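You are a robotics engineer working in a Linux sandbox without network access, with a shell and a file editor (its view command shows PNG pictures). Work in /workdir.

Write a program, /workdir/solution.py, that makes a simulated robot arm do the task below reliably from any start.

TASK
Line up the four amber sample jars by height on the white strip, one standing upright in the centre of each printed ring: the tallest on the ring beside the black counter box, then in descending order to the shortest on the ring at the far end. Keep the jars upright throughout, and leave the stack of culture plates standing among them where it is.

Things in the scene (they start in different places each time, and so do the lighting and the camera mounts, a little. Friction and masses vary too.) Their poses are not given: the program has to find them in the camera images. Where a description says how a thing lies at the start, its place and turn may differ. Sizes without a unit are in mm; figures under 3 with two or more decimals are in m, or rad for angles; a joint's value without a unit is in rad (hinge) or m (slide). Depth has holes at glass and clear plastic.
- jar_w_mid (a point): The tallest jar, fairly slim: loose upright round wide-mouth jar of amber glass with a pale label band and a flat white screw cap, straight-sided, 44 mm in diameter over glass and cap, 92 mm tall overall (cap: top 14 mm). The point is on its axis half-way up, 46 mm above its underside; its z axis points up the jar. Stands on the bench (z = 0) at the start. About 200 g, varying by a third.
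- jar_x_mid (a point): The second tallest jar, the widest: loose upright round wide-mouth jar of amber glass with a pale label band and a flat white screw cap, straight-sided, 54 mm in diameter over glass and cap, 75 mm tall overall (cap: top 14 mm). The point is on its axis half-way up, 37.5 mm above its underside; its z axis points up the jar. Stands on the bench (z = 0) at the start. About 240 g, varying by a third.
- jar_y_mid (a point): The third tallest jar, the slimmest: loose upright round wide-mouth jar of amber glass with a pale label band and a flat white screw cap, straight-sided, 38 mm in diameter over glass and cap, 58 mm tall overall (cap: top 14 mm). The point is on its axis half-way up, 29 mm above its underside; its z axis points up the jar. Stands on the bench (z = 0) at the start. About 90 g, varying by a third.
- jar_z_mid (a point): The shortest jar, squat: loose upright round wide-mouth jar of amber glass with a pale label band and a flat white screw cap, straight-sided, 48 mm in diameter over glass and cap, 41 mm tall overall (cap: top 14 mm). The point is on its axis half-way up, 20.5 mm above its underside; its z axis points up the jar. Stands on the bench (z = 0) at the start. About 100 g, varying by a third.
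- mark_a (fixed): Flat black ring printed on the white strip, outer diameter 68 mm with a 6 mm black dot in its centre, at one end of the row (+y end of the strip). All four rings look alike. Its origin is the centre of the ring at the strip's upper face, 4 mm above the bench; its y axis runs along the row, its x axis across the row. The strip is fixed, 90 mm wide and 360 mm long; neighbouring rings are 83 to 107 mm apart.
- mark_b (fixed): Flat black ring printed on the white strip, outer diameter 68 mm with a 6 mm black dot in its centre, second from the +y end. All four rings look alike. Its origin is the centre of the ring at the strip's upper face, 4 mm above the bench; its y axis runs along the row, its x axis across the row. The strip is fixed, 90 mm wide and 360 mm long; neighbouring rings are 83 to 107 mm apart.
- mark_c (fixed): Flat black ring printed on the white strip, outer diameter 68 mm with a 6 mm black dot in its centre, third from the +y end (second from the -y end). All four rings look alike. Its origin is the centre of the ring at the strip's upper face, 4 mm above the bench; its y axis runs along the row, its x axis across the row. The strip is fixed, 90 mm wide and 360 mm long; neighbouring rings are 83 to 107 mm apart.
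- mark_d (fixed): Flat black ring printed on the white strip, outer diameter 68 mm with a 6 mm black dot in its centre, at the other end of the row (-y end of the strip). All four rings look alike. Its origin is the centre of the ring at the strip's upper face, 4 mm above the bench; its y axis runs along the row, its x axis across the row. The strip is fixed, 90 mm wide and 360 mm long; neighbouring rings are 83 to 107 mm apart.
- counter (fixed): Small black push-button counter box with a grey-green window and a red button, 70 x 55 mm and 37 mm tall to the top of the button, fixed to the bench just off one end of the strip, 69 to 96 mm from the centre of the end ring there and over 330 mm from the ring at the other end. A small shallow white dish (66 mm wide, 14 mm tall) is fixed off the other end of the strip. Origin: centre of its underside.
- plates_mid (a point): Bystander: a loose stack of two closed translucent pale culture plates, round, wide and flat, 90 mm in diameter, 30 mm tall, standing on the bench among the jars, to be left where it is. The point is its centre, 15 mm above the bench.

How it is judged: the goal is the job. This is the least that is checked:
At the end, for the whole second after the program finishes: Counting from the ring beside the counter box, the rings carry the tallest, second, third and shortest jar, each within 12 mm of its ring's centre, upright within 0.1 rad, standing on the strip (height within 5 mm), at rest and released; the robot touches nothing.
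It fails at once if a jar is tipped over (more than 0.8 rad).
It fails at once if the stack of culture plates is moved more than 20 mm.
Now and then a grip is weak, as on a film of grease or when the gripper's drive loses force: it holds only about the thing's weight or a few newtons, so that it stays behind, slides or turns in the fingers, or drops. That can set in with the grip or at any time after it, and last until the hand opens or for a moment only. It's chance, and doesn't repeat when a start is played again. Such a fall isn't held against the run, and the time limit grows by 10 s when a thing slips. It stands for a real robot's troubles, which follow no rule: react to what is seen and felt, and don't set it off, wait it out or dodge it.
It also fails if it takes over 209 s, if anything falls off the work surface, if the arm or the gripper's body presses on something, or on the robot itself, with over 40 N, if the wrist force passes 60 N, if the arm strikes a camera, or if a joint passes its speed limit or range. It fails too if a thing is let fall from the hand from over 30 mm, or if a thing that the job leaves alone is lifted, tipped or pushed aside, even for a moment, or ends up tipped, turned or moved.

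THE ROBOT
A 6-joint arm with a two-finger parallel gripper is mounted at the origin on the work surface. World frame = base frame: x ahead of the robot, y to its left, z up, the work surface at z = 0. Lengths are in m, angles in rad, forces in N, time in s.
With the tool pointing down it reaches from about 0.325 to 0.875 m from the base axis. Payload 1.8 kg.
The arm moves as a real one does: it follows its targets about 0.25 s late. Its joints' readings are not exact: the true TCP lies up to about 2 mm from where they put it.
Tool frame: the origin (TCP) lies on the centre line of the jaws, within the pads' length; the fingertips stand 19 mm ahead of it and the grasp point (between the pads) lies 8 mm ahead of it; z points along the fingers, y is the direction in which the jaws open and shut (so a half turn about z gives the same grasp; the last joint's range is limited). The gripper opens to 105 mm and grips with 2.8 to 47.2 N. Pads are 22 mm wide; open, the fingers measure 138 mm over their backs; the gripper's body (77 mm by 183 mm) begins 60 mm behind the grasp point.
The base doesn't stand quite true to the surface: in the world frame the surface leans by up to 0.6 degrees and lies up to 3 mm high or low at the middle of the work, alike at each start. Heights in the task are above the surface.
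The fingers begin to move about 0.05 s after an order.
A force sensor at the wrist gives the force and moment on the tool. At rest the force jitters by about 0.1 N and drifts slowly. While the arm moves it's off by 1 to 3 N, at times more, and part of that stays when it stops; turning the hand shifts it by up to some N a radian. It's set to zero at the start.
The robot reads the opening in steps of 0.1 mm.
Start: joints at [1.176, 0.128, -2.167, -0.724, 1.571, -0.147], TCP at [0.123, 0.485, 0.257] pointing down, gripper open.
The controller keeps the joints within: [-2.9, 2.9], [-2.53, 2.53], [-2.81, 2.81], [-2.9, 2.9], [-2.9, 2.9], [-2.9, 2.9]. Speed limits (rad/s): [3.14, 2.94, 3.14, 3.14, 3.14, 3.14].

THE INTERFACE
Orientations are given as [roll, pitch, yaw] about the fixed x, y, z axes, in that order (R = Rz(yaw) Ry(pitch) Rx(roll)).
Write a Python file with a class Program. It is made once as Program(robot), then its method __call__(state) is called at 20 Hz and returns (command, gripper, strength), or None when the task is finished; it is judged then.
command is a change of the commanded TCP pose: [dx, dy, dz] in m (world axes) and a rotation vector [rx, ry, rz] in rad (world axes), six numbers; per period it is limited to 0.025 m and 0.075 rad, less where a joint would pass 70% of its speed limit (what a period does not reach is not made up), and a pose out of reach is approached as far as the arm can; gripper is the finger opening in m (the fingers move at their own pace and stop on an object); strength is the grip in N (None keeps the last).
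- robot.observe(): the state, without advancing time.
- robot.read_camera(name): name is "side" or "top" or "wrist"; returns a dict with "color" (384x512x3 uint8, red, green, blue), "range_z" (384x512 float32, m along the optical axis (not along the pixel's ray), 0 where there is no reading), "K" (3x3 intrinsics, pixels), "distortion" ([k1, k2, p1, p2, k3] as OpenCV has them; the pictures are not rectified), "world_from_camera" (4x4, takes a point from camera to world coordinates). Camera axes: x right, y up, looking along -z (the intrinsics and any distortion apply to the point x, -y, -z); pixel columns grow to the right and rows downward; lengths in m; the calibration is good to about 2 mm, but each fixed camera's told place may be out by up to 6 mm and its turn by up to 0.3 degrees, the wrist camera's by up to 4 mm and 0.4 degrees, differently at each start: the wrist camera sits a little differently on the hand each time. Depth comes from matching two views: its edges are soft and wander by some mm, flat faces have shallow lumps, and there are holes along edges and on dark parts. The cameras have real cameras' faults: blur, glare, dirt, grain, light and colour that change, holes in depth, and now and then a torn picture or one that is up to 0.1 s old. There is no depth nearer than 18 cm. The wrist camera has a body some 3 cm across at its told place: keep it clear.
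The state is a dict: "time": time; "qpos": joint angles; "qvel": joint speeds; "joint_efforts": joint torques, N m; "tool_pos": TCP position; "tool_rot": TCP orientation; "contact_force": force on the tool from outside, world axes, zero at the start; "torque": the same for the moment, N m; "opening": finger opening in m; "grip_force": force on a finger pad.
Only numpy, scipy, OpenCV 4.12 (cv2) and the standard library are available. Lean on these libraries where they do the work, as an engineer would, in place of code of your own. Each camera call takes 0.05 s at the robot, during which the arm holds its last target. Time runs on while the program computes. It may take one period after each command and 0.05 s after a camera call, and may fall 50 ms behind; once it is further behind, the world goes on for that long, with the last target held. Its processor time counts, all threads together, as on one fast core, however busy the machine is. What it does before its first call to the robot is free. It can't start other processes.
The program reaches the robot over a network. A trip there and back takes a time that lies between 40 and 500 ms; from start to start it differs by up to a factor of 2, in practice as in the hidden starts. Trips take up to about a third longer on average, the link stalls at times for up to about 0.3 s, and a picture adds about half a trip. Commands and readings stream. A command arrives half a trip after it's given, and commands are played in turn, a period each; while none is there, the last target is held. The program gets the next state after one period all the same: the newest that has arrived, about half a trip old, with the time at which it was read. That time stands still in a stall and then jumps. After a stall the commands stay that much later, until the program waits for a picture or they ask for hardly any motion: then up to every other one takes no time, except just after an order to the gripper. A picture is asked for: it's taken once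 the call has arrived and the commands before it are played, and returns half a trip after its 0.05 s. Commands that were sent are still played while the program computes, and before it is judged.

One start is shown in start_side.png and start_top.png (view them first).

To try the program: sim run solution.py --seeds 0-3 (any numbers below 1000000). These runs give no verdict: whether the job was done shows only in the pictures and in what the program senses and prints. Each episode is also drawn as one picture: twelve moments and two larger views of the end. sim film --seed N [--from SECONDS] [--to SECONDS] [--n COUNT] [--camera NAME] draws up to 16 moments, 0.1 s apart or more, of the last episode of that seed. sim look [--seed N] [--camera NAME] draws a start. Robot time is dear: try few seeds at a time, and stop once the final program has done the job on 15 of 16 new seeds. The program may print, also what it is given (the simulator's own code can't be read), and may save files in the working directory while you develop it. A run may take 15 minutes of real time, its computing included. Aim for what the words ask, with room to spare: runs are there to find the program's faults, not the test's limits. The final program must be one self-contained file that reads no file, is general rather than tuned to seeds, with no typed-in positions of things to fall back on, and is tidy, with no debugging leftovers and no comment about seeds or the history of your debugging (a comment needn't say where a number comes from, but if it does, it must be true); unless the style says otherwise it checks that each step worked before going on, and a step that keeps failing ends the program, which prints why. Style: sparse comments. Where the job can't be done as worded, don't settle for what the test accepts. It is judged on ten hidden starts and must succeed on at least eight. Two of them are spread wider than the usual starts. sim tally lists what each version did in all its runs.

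View /workdir/start_side.png

View /workdir/start_top.png

```bash
cd /workdir; ls -la; sim --help; sim run --help; sim look --help; sim film --help; nproc; python3 -V
```

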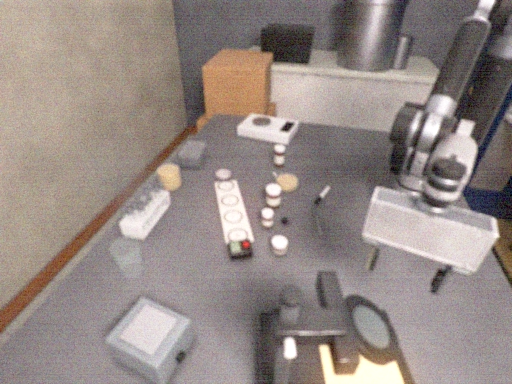

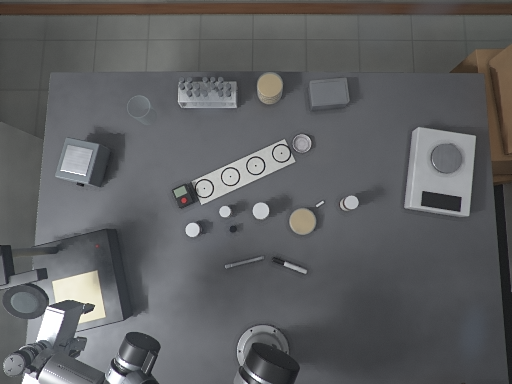

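```text
total 608
drwxr-xr-x  3 agent agent   4096 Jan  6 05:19 .
drwxr-xr-x 23 root  root    4096 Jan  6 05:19 ..
drwxr-xr-x  2 agent agent   4096 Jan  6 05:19 pics
-rw-r--r--  1 agent agent 386345 Jan  1  1970 start_side.png
-rw-r--r--  1 agent agent 220363 Jan  1  1970 start_top.png
usage: sim [-h] {run,look,film,tally} ...

positional arguments:
  {run,look,film,tally}

options:
  -h, --help            show this help message and exit
usage: sim run [-h] [--seeds SEEDS] [--film] program

positional arguments:
  program

options:
  -h, --help     show this help message and exit
  --seeds SEEDS
  --film
usage: sim look [-h] [--seed SEED] [--camera CAMERA]

options:
  -h, --help       show this help message and exit
  --seed SEED
  --camera CAMERA
usage: sim film [-h] [--seed SEED] [--from START] [--to STOP] [--n N]
                [--camera CAMERA]

options:
  -h, --help       show this help message and exit
  --seed SEED
  --from START
  --to STOP
  --n N
  --camera CAMERA
4
Python 3.13.15
```

```bash
cd /workdir; for s in 0 1 2 3 4 5; do sim look --seed $s --camera top; done; sim look --seed 0 --camera wrist; ls pics; sim tally; python3 -c "import cv2,scipy,numpy;print(cv2.__version__,scipy.__version__,numpy.__version__)"; python3 -c "import matplotlib"
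```

```text
picture: /workdir/pics/look_1.png
picture: /workdir/pics/look_2.png
picture: /workdir/pics/look_3.png
picture: /workdir/pics/look_4.png
picture: /workdir/pics/look_5.png
picture: /workdir/pics/look_6.png
picture: /workdir/pics/look_7.png
look_1.png
look_2.png
look_3.png
look_4.png
look_5.png
look_6.png
look_7.png
no runs yet
4.12.0 1.16.1 2.3.5
Traceback (most recent call last):
  File "<string>", line 1, in <module>
    import matplotlib
ModuleNotFoundError: No module named 'matplotlib'
```

```bash
cd /workdir; python3 -c "
import cv2,numpy as np
im=[cv2.imread(f'pics/look_{i}.png') for i in range(1,7)]
print(im[0].shape)
cv2.imwrite('m.png',np.vstack([np.hstack(im[:3]),np.hstack(im[3:])]))"
```

View /workdir/m.png

View /workdir/pics/look_7.png

```text
(384, 512, 3)
```

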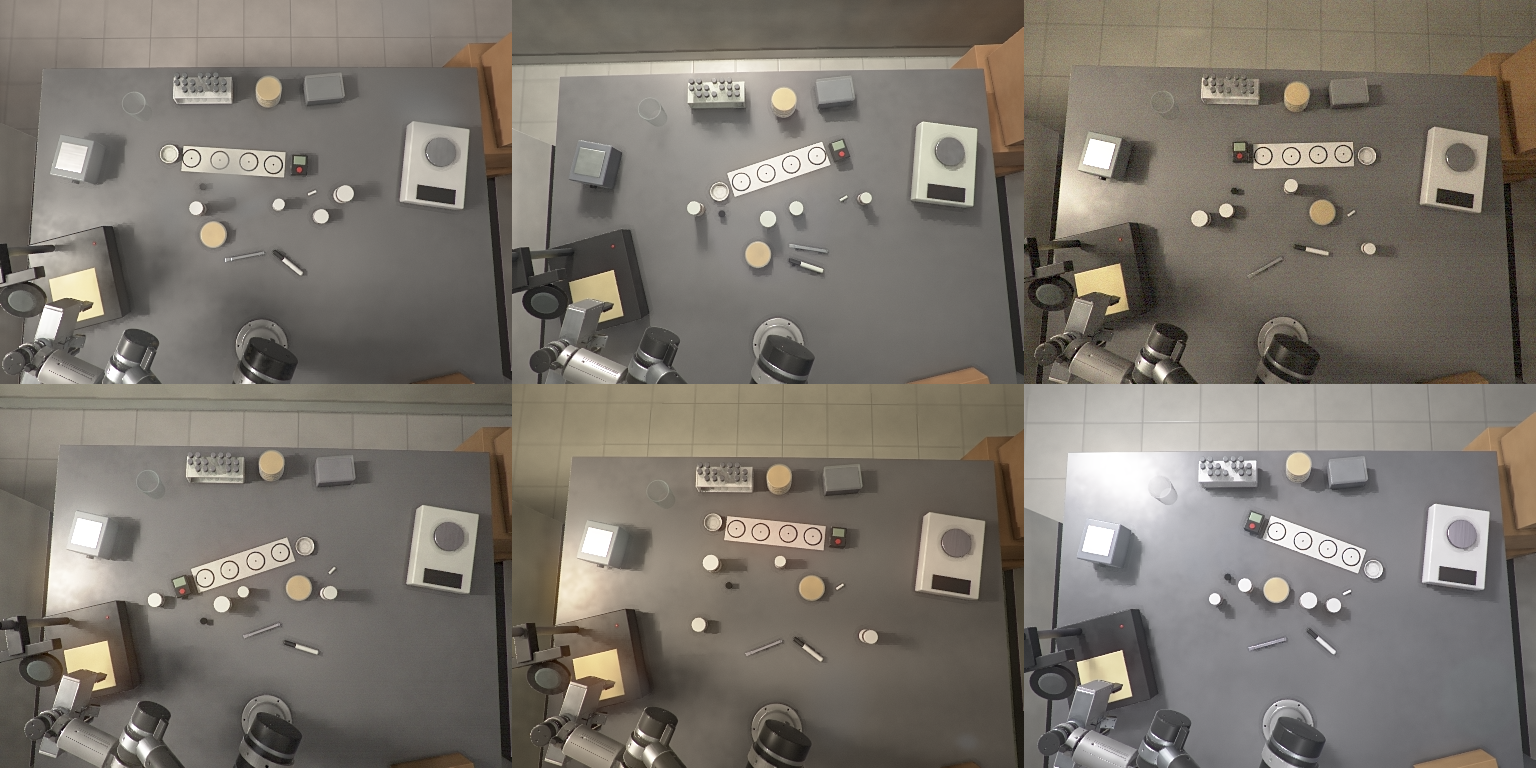

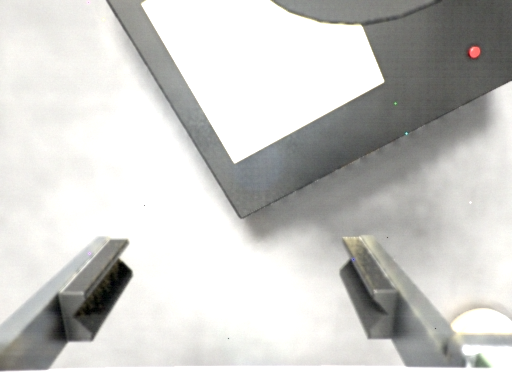

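```bash
cd /workdir; mkdir -p d; cat > probe0.py <<'E'
import numpy as np,pickle,time
np.set_printoptions(precision=4,suppress=True)
class Program:
    def __init__(s,r): s.r=r
    def __call__(s,st):
        print(st)
        o={}
        for n in('top','side','wrist'):
            c=s.r.read_camera(n); o[n]=c
            print(n,c.keys(),c['K'],c['distortion'],c['world_from_camera'],s.r.observe()['time'])
        o['st']=st
        pickle.dump(o,open('/workdir/d/p0.pkl','wb'))
        return None
E
sim run probe0.py --seeds 0
```

```text
seed 0: ran (3.98 s)
  peaks (forces smoothed over 0.04 s; joint_speed as a share of its limit): {'wrist_N': 0.02, 'joint_speed': 0.0}
  printed:
    {'time': 0.0, 'qpos': array([ 1.1763,  0.1288, -2.1678, -0.7237,  1.5708, -0.1468]), 'qvel': array([ 0.0005, -0.0004, -0.0013, -0.0005, -0.0009, -0.0002]), 'joint_efforts': array([ -0.0263, -25.6247,  19.1061,  -3.2879,  -0.0111,   0.0033]), 'tool_pos': array([0.1224, 0.4843, 0.2566]), 'tool_rot': array([-3.1413,  0.0021,  1.323 ]), 'contact_force': array([0., 0., 0.]), 'torque': array([-0.    , -0.0005,  0.0003]), 'grip_force': 0.0, 'opening': 0.10536000000000001}
    top dict_keys(['color', 'range_z', 'K', 'distortion', 'world_from_camera']) [[345.6907   0.     259.2227]
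     [  0.     345.2533 191.7293]
     [  0.       0.       1.    ]] [-0.0562  0.0644  0.0006  0.0008 -0.0208] [[-0.0073  0.9937 -0.1121  0.3828]
     [-0.9999 -0.0081 -0.0065 -0.0022]
     [-0.0074  0.112   0.9937  1.1923]
     [ 0.      0.      0.      1.    ]] 0.5917
    side dict_keys(['color', 'range_z', 'K', 'distortion', 'world_from_camera']) [[312.04    0.    257.044]
     [  0.    311.728 192.276]
     [  0.      0.      1.   ]] [-0.0533  0.0613  0.0001  0.0002 -0.0203] [[-0.9737  0.1455 -0.1753  0.3109]
     [-0.2273 -0.5681  0.791   0.9129]
     [ 0.0155  0.81    0.5862  0.7267]
     [ 0.      0.      0.      1.    ]] 1.5417
    wrist dict_keys(['color', 'range_z', 'K', 'distortion', 'world_from_camera']) [[338.3467   0.     255.18  ]
     [  0.     338.3467 186.5933]
     [  0.       0.       1.    ]] [0.0232 0.     0.     0.     0.    ] [[ 0.9692  0.2346  0.0743  0.1537]
     [-0.2461  0.9255  0.288   0.5615]
     [-0.0012 -0.2974  0.9547  0.3902]
     [ 0.      0.      0.      1.    ]] 2.3417
1 run
```

```bash
cd /workdir; cat > probe1.py <<'E'
import numpy as np,pickle,time,os
from scipy.spatial.transform import Rotation as Rot
np.set_printoptions(precision=4,suppress=True)
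def down(yaw): return Rot.from_euler('xyz',[np.pi,0,yaw])
class Program:
    def __init__(s,r): s.r=r; s.g=None; s.o=[]; s.log=[]
    def __call__(s,st):
        s.st=st; s.log.append((st,None if s.g is None else s.p.copy()))
        if s.g is None:
            s.p=st['tool_pos'].copy(); s.yaw=st['tool_rot'][2]; s.R=Rot.from_euler('xyz',st['tool_rot']); s.g=s.run()
        return next(s.g,None)
    def move(s,p,yaw,v=0.25):
        p=np.array(p);p0=s.p.copy();y0=s.yaw
        n=int(max(np.linalg.norm(p-p0)/v,abs(yaw-y0)/0.8,0.3)*1.5*20)
        for i in range(1,n+1):
            u=i/n;u=u*u*(3-2*u)
            q=p0+(p-p0)*u;s.yaw=y0+(yaw-y0)*u;R=down(s.yaw)
            c=np.r_[q-s.p,(R*s.R.inv()).as_rotvec()];s.p=q;s.R=R
            yield c,0.105,None
    def wait(s,n):
        for i in range(n): yield np.zeros(6),0.105,None
    def shot(s,n):
        c=s.r.read_camera(n);c['st']=s.r.observe();c['name']=n;s.o.append(c)
        print(n,c['st']['time'],c['st']['tool_pos']-s.p,c['st']['tool_rot'],c['st']['qpos'],c['st']['contact_force'])
    def run(s):
        for i in range(3): s.shot('top')
        s.shot('side')
        yield from s.move([0.25,0.40,0.30],1.0)
        for p,y in [([0.48,0.18,0.25],0),([0.48,-0.18,0.25],0),([0.62,0,0.25],0),([0.55,-0.05,0.22],-1.57),([0.55,0.05,0.22],1.57),([0.48,0.1,0.14],0)]:
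            yield from s.move(p,y); yield from s.wait(20); s.shot('wrist')
        k=len(os.listdir('/workdir/d'))
        pickle.dump((s.o,s.log),open('/workdir/d/p1_%d.pkl'%int(s.o[0]['K'][0,0]*1000),'wb'))
E
sim run probe1.py --seeds 0,3,5; ls d pics
```

```text
seed 0: ran (34.31 s)
  peaks (forces smoothed over 0.04 s; joint_speed as a share of its limit): {'wrist_N': 0.73, 'joint_speed': 0.27}
  printed:
    top 0.5917 [-0. -0. -0.] [-3.1413  0.0021  1.323 ] [ 1.1763  0.1288 -2.1679 -0.7238  1.5708 -0.1467] [-0.0966  0.1139 -0.0607]
    top 1.5417 [-0. -0. -0.] [-3.1413  0.0022  1.323 ] [ 1.1763  0.1288 -2.1679 -0.7237  1.5708 -0.1467] [ 0.0829  0.0013 -0.0568]
    top 2.3417 [-0. -0. -0.] [-3.1413  0.0022  1.3231] [ 1.1763  0.1288 -2.1679 -0.7237  1.5708 -0.1467] [ 0.094   0.0726 -0.0332]
    side 3.2667 [-0.  0. -0.] [-3.1413  0.0021  1.323 ] [ 1.1764  0.1288 -2.1679 -0.7237  1.5708 -0.1467] [ 0.1123  0.1062 -0.0404]
    wrist 7.9 [0.0002 0.0005 0.0009] [ 3.1413 -0.0022 -0.0001] [ 0.2168  0.1712 -2.1424 -0.7449  1.57    0.2169] [ 3.9071 -4.179  -0.0437]
    wrist 12.1333 [0.0002 0.0005 0.0009] [ 3.1414 -0.0022  0.    ] [-0.5011  0.1704 -2.1435 -0.7451  1.5716 -0.5011] [ 3.8089 -4.2304 -0.133 ]
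    wrist 15.225 [0.0002 0.0005 0.0009] [ 3.1414 -0.0022 -0.0001] [-0.1174  0.4019 -1.8084 -0.6416  1.5708 -0.1173] [ 3.7656 -4.4079  0.1731]
    wrist 20.1417 [0.0002 0.0005 0.0009] [ 3.1412 -0.0021 -1.5701] [-0.2218  0.3172 -2.0653 -0.8118  1.5687  1.3483] [-0.5841 -9.3287  0.1115]
    wrist 27.925 [0.0002 0.0005 0.0009] [ 3.1413 -0.0021  1.5699] [-0.042   0.3171 -2.0655 -0.812   1.5729 -1.6119] [-1.2035  0.1362  0.1036]
    wrist 32.7583 [0.0002 0.0005 0.0009] [ 3.1413 -0.0021 -0.    ] [ 0.0569  0.4235 -2.3379 -1.1927  1.5704  0.0569] [ 4.0804 -4.2767  0.3611]
seed 3: ran (33.06 s)
  peaks (forces smoothed over 0.04 s; joint_speed as a share of its limit): {'wrist_N': 0.73, 'joint_speed': 0.27}
  printed:
    top 0.5333 [0. 0. 0.] [-3.1413  0.0021  1.3231] [ 1.1763  0.1288 -2.1679 -0.7238  1.5708 -0.1467] [ 0.1173 -0.1539 -0.068 ]
    top 1.2583 [0. 0. 0.] [-3.1413  0.0021  1.323 ] [ 1.1763  0.1288 -2.1679 -0.7237  1.5708 -0.1466] [ 0.035   0.0519 -0.0896]
    top 1.9167 [0. 0. 0.] [-3.1413  0.0021  1.323 ] [ 1.1763  0.1288 -2.1679 -0.7238  1.5708 -0.1467] [-0.0648  0.0128 -0.0035]
    side 2.75 [ 0. -0. -0.] [-3.1413  0.0022  1.323 ] [ 1.1763  0.1288 -2.1679 -0.7238  1.5708 -0.1467] [-0.1829  0.0339 -0.1261]
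    wrist 7.4083 [0.0002 0.0005 0.0009] [ 3.1413 -0.0022 -0.    ] [ 0.2169  0.1712 -2.1423 -0.7448  1.57    0.2169] [-0.0357 -1.0624 -0.2083]
    wrist 11.325 [0.0002 0.0005 0.0009] [ 3.1413 -0.0023 -0.    ] [-0.5011  0.1704 -2.1435 -0.7452  1.5717 -0.501 ] [ 0.0044 -1.1416 -0.3776]
    wrist 14.4833 [0.0002 0.0005 0.0009] [ 3.1414 -0.0022 -0.    ] [-0.1173  0.4019 -1.8082 -0.6415  1.5708 -0.1173] [ 0.0558 -1.254  -0.3059]
    wrist 19.2583 [0.0002 0.0005 0.0009] [ 3.1411 -0.0021 -1.57  ] [-0.2217  0.3172 -2.0652 -0.8116  1.5686  1.3484] [-0.9984 -1.4737 -0.2724]
    wrist 26.8833 [0.0002 0.0005 0.0009] [ 3.1412 -0.0022  1.57  ] [-0.0419  0.3171 -2.0654 -0.812   1.573  -1.6119] [-0.0532  0.1981 -0.2153]
    wrist 31.5167 [0.0003 0.0005 0.001 ] [ 3.1413 -0.0023 -0.    ] [ 0.0569  0.4234 -2.3377 -1.1926  1.5703  0.057 ] [ 0.3624 -1.0275  0.0587]
seed 5: ran (34.16 s)
  peaks (forces smoothed over 0.04 s; joint_speed as a share of its limit): {'wrist_N': 0.69, 'joint_speed': 0.27}
  printed:
    top 0.6083 [ 0. -0. -0.] [-3.1413  0.0021  1.323 ] [ 1.1763  0.1289 -2.1679 -0.7238  1.5708 -0.1467] [0.0575 0.0045 0.0762]
    top 1.5333 [ 0. -0. -0.] [-3.1413  0.0021  1.323 ] [ 1.1763  0.1288 -2.1679 -0.7238  1.5708 -0.1467] [ 0.0576 -0.0271  0.0686]
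    top 2.3917 [ 0. -0. -0.] [-3.1412  0.0021  1.3229] [ 1.1763  0.1288 -2.1679 -0.7237  1.5708 -0.1467] [-0.1006 -0.1236 -0.0054]
    side 3.3083 [-0. -0. -0.] [-3.1413  0.0021  1.323 ] [ 1.1763  0.1288 -2.1679 -0.7237  1.5708 -0.1467] [-0.0212 -0.05   -0.0779]
    wrist 8.0333 [0.0002 0.0005 0.0009] [ 3.1413 -0.002  -0.0001] [ 0.2168  0.1713 -2.1424 -0.7447  1.57    0.2169] [ 1.9795 -0.8515 -0.1306]
    wrist 11.975 [0.0002 0.0005 0.0009] [ 3.1414 -0.0021 -0.0001] [-0.5012  0.1705 -2.1435 -0.7451  1.5716 -0.5011] [ 2.4221 -0.6811  0.0484]
    wrist 15.225 [0.0002 0.0005 0.0009] [ 3.1414 -0.0021 -0.0001] [-0.1173  0.4019 -1.8083 -0.6415  1.5708 -0.1173] [ 2.0176 -1.0534  0.1516]
    wrist 19.9833 [0.0002 0.0005 0.0009] [ 3.1412 -0.0022 -1.57  ] [-0.2217  0.3172 -2.0652 -0.8117  1.5686  1.3483] [ 1.8106 -3.3751  0.0321]
    wrist 27.675 [0.0002 0.0005 0.0009] [ 3.1412 -0.002   1.5699] [-0.042   0.3172 -2.0654 -0.812   1.5728 -1.6119] [-0.3916 -0.3029  0.0457]
    wrist 32.6083 [0.0002 0.0005 0.0009] [ 3.1413 -0.002  -0.    ] [ 0.0569  0.4236 -2.3378 -1.1926  1.5704  0.0569] [ 2.2526 -1.0171  0.0014]
seed 0 drawn, picture: /workdir/pics/film_4_0.png
seed 3 drawn, picture: /workdir/pics/film_4_3.png
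seed 5 drawn, picture: /workdir/pics/film_4_5.png
3 run
d:
p0.pkl
p1_345690.pkl

pics:
film_4_0.png
film_4_3.png
film_4_5.png
look_1.png
look_2.png
look_3.png
look_4.png
look_5.png
look_6.png
look_7.png
```

```bash
cd /workdir; cat > viz.py <<'E'
import pickle,cv2,numpy as np,sys
def cloud(c):
    v,u=np.mgrid[:384,:512]
    n=cv2.undistortPoints(np.stack([u,v],-1).reshape(-1,1,2).astype(np.float32),c['K'],np.array(c['distortion'])).reshape(384,512,2)
    d=c['range_z'];P=np.stack([n[...,0]*d,-n[...,1]*d,-d],-1);T=c['world_from_camera']
    return P@T[:3,:3].T+T[:3,3]
def hv(c):
    z=cloud(c)[...,2];h=cv2.applyColorMap(np.clip((z+0.01)/0.12*255,0,255).astype(np.uint8),cv2.COLORMAP_TURBO);h[c['range_z']==0]=0;return h
if __name__=='__main__':
    o,log=pickle.load(open(sys.argv[1],'rb'))
    c=o[0]
    cv2.imwrite('a.png',cv2.resize(np.vstack([c['color'][100:290,130:400,::-1],hv(c)[100:290,130:400]]),None,fx=3,fy=3,interpolation=cv2.INTER_NEAREST))
    w=[c for c in o if c['name']=='wrist']
    cv2.imwrite('m.png',np.vstack([np.hstack([f(c) for c in w[i:i+3]]) for i in(0,3) for f in(lambda c:c['color'][...,::-1],hv)]))
E
python3 viz.py d/p1_345690.pkl
```

View /workdir/a.png

View /workdir/m.png

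View /workdir/pics/film_4_3.png

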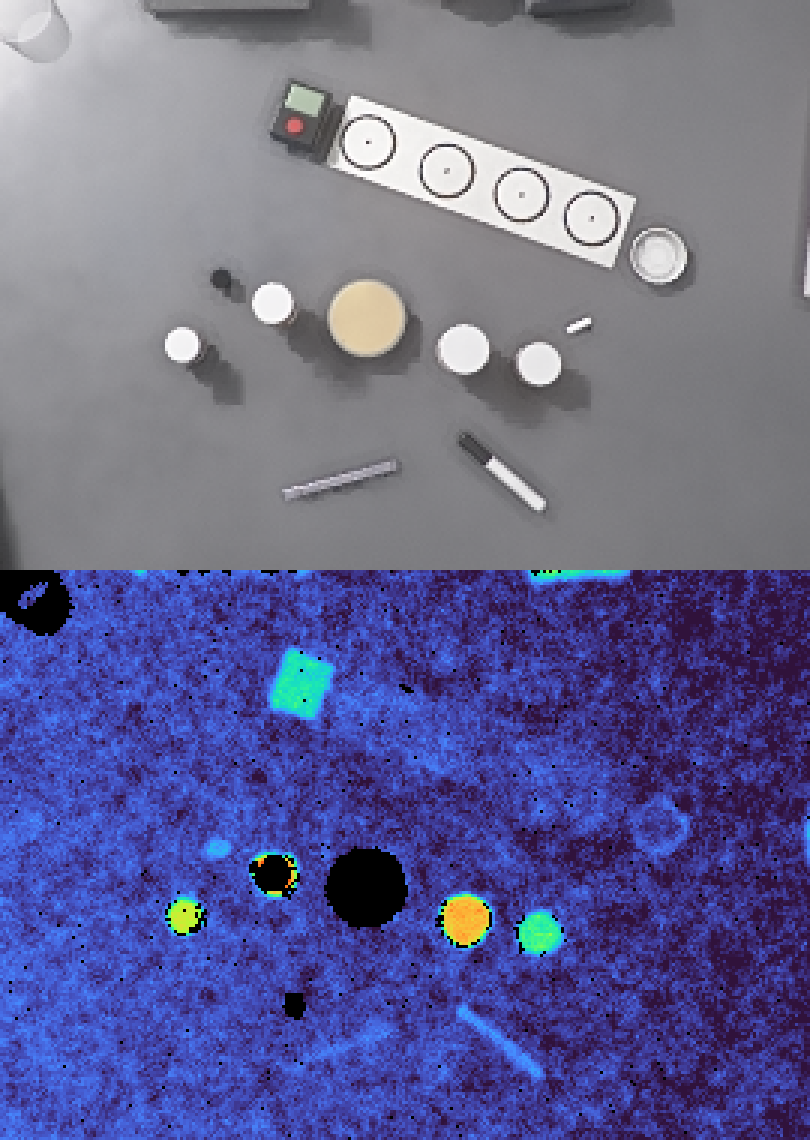

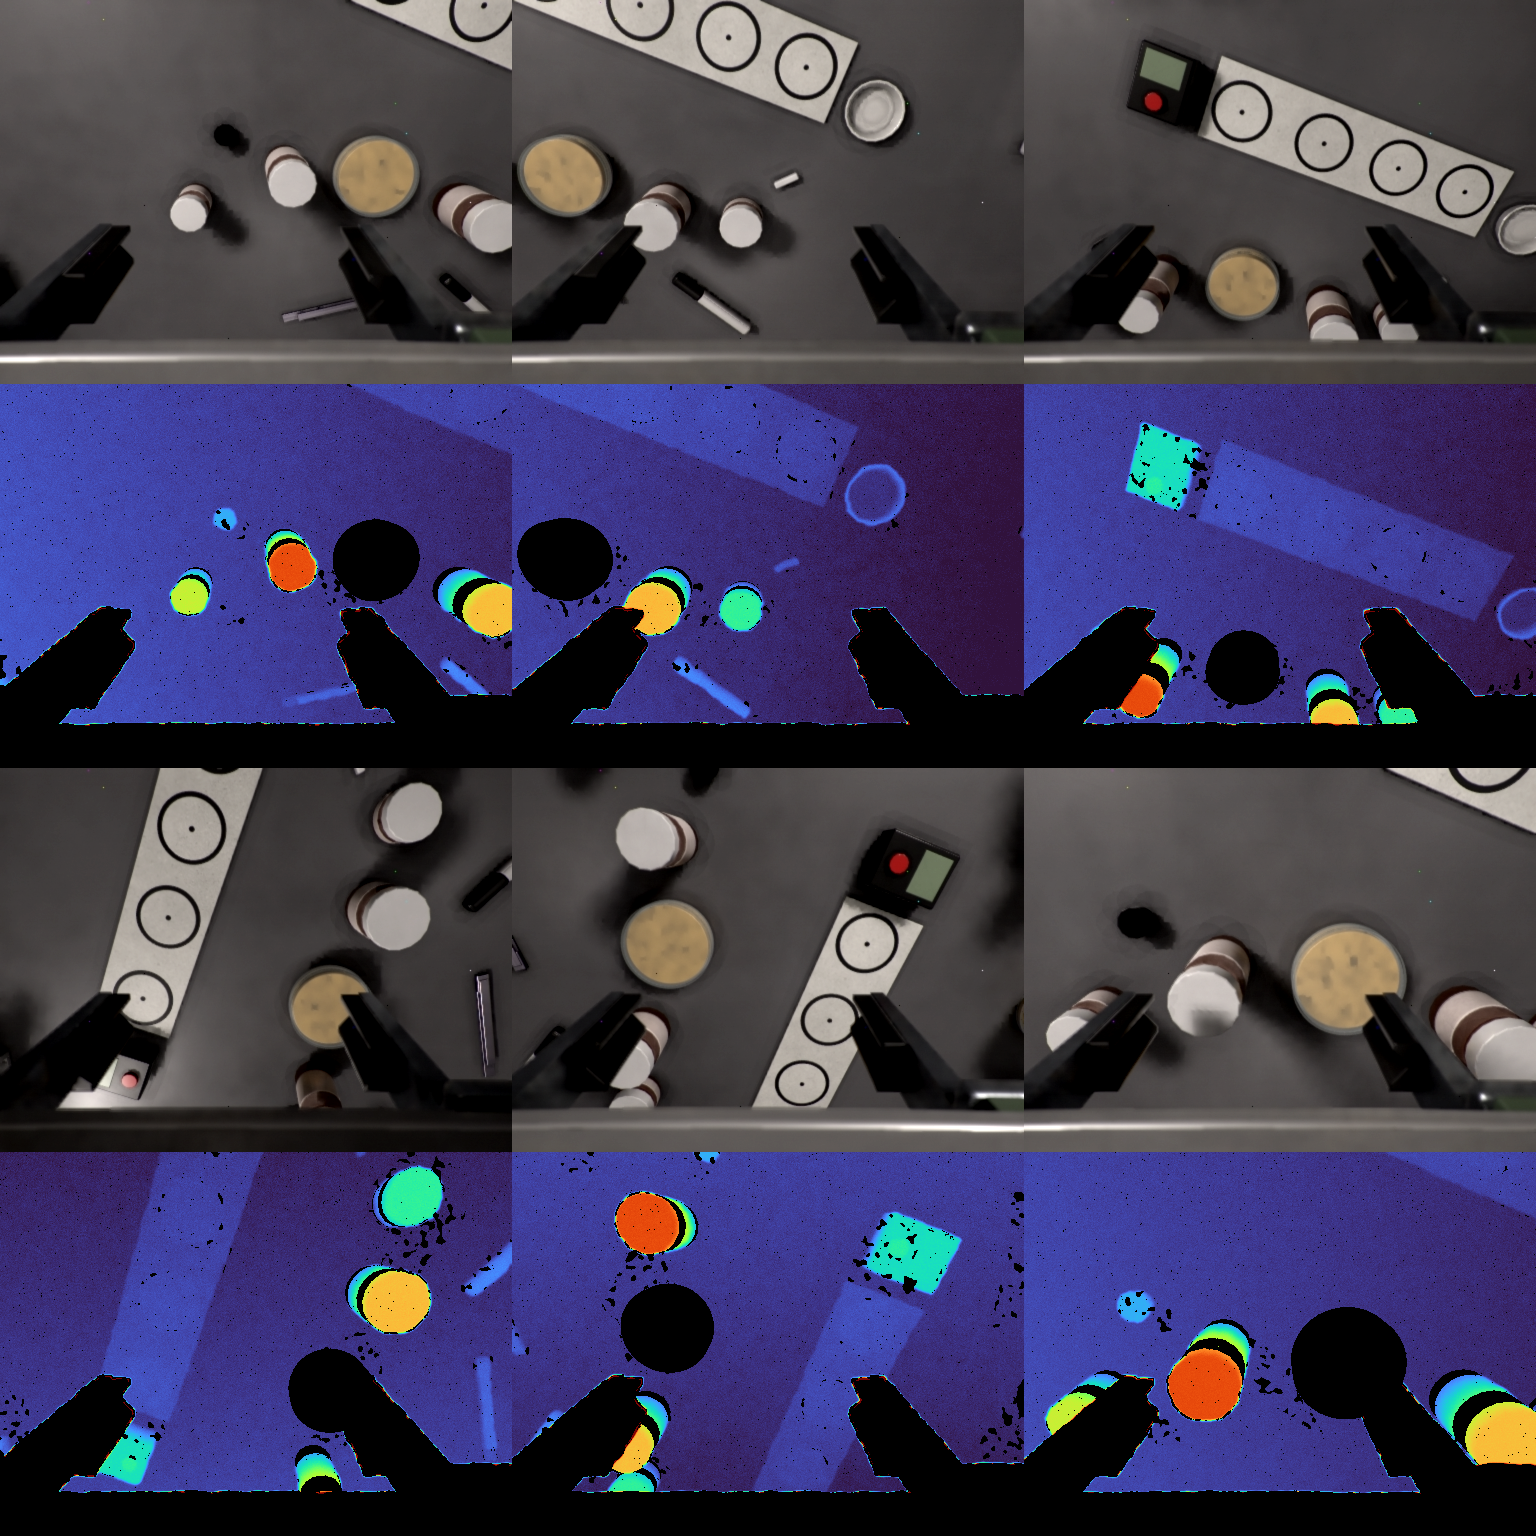

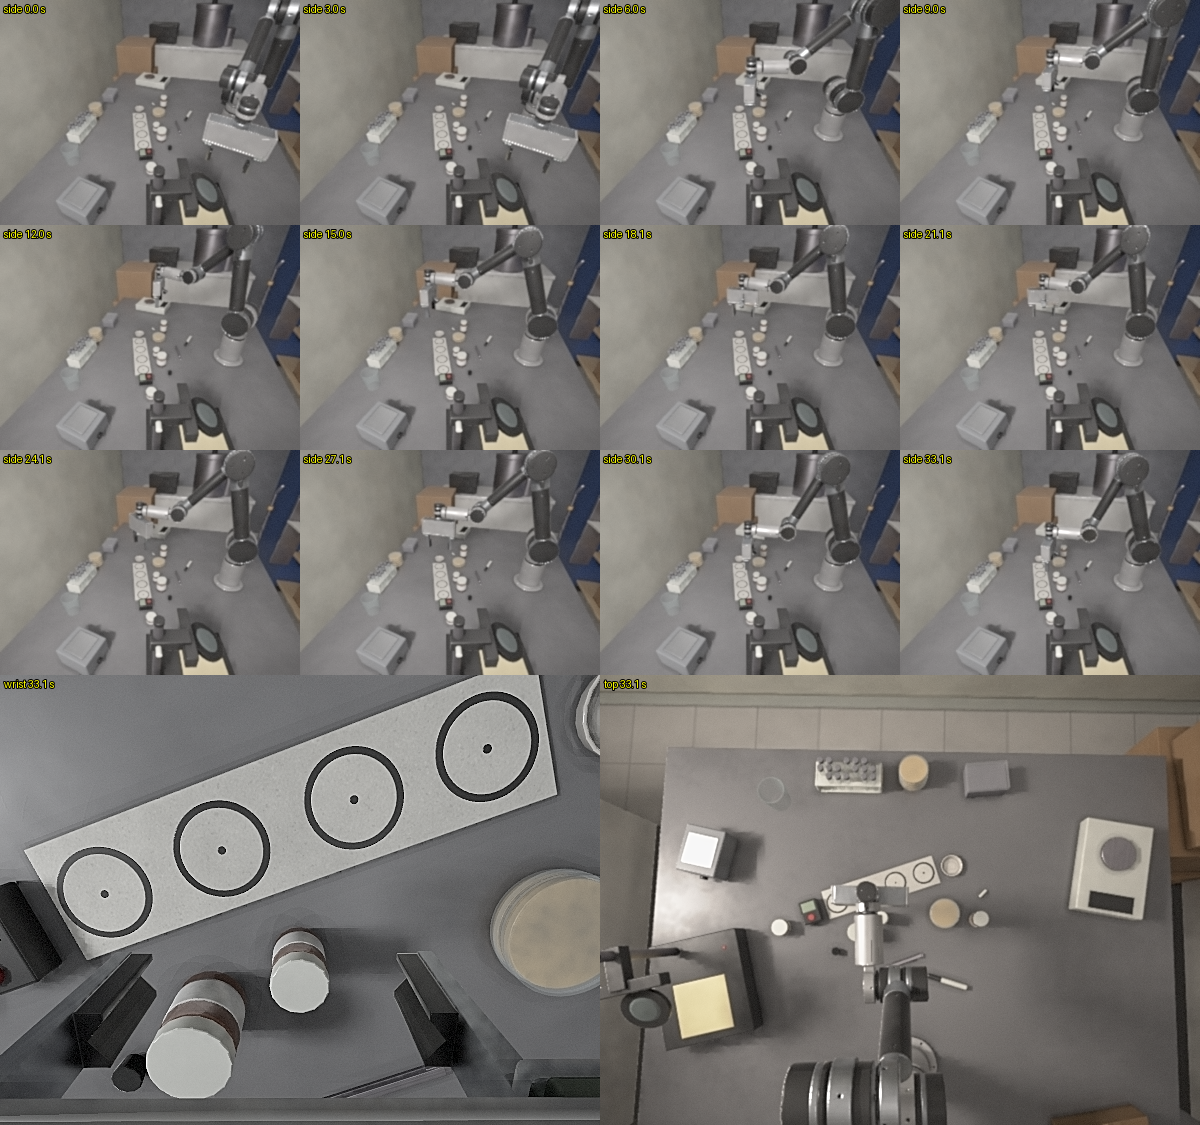

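```bash
cd /workdir; python3 - <<'E'
s=open('probe1.py').read()
i=s.index('    def run(s):')
s=s[:i]+'''    def run(s):
        for i in range(2): s.shot('top')
        yield from s.move([0.25,0.40,0.30],1.0,0.4)
        for p,y in [([0.48,0.15,0.20],0),([0.48,-0.15,0.20],0),([0.62,0,0.20],0)]:
            yield from s.move(p,y,0.4); yield from s.wait(12); s.shot('wrist')
        pickle.dump((s.o,s.log),open('/workdir/d/p2_%d.pkl'%int(s.o[0]['world_from_camera'][0,3]*1e6),'wb'))
'''
s=s.replace("        print(n,","        0 and print(n,")
open('probe2.py','w').write(s)
E
sim run probe2.py --seeds 0,1,2,3,6,7,8,9 | grep seed | grep -v drawn; python3 - <<'E'
import glob,pickle,cv2,numpy as np
from viz import *
fs=sorted(glob.glob('d/p2_*'));A=[];B=[]
for f in fs:
    o,_=pickle.load(open(f,'rb'))
    A.append(np.hstack([o[0]['color'][110:290,120:400,::-1],hv(o[0])[110:290,120:400],hv(o[1])[110:290,120:400]]))
    B.append(np.hstack([cv2.resize(g(c),None,fx=.6,fy=.6,interpolation=cv2.INTER_AREA) for c in o[2:] for g in(lambda c:c['color'][...,::-1],hv)]))
cv2.imwrite('a.png',np.hstack([np.vstack(A[:4]),np.vstack(A[4:])]));cv2.imwrite('m.png',np.vstack(B))
E
```

View /workdir/a.png

View /workdir/m.png

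```text
seed 0: ran (12.2 s)
seed 1: ran (10.65 s)
seed 2: ran (10.72 s)
seed 3: ran (11.27 s)
seed 6: ran (11.27 s)
seed 7: ran (10.25 s)
seed 8: ran (10.36 s)
seed 9: ran (12.02 s)
```

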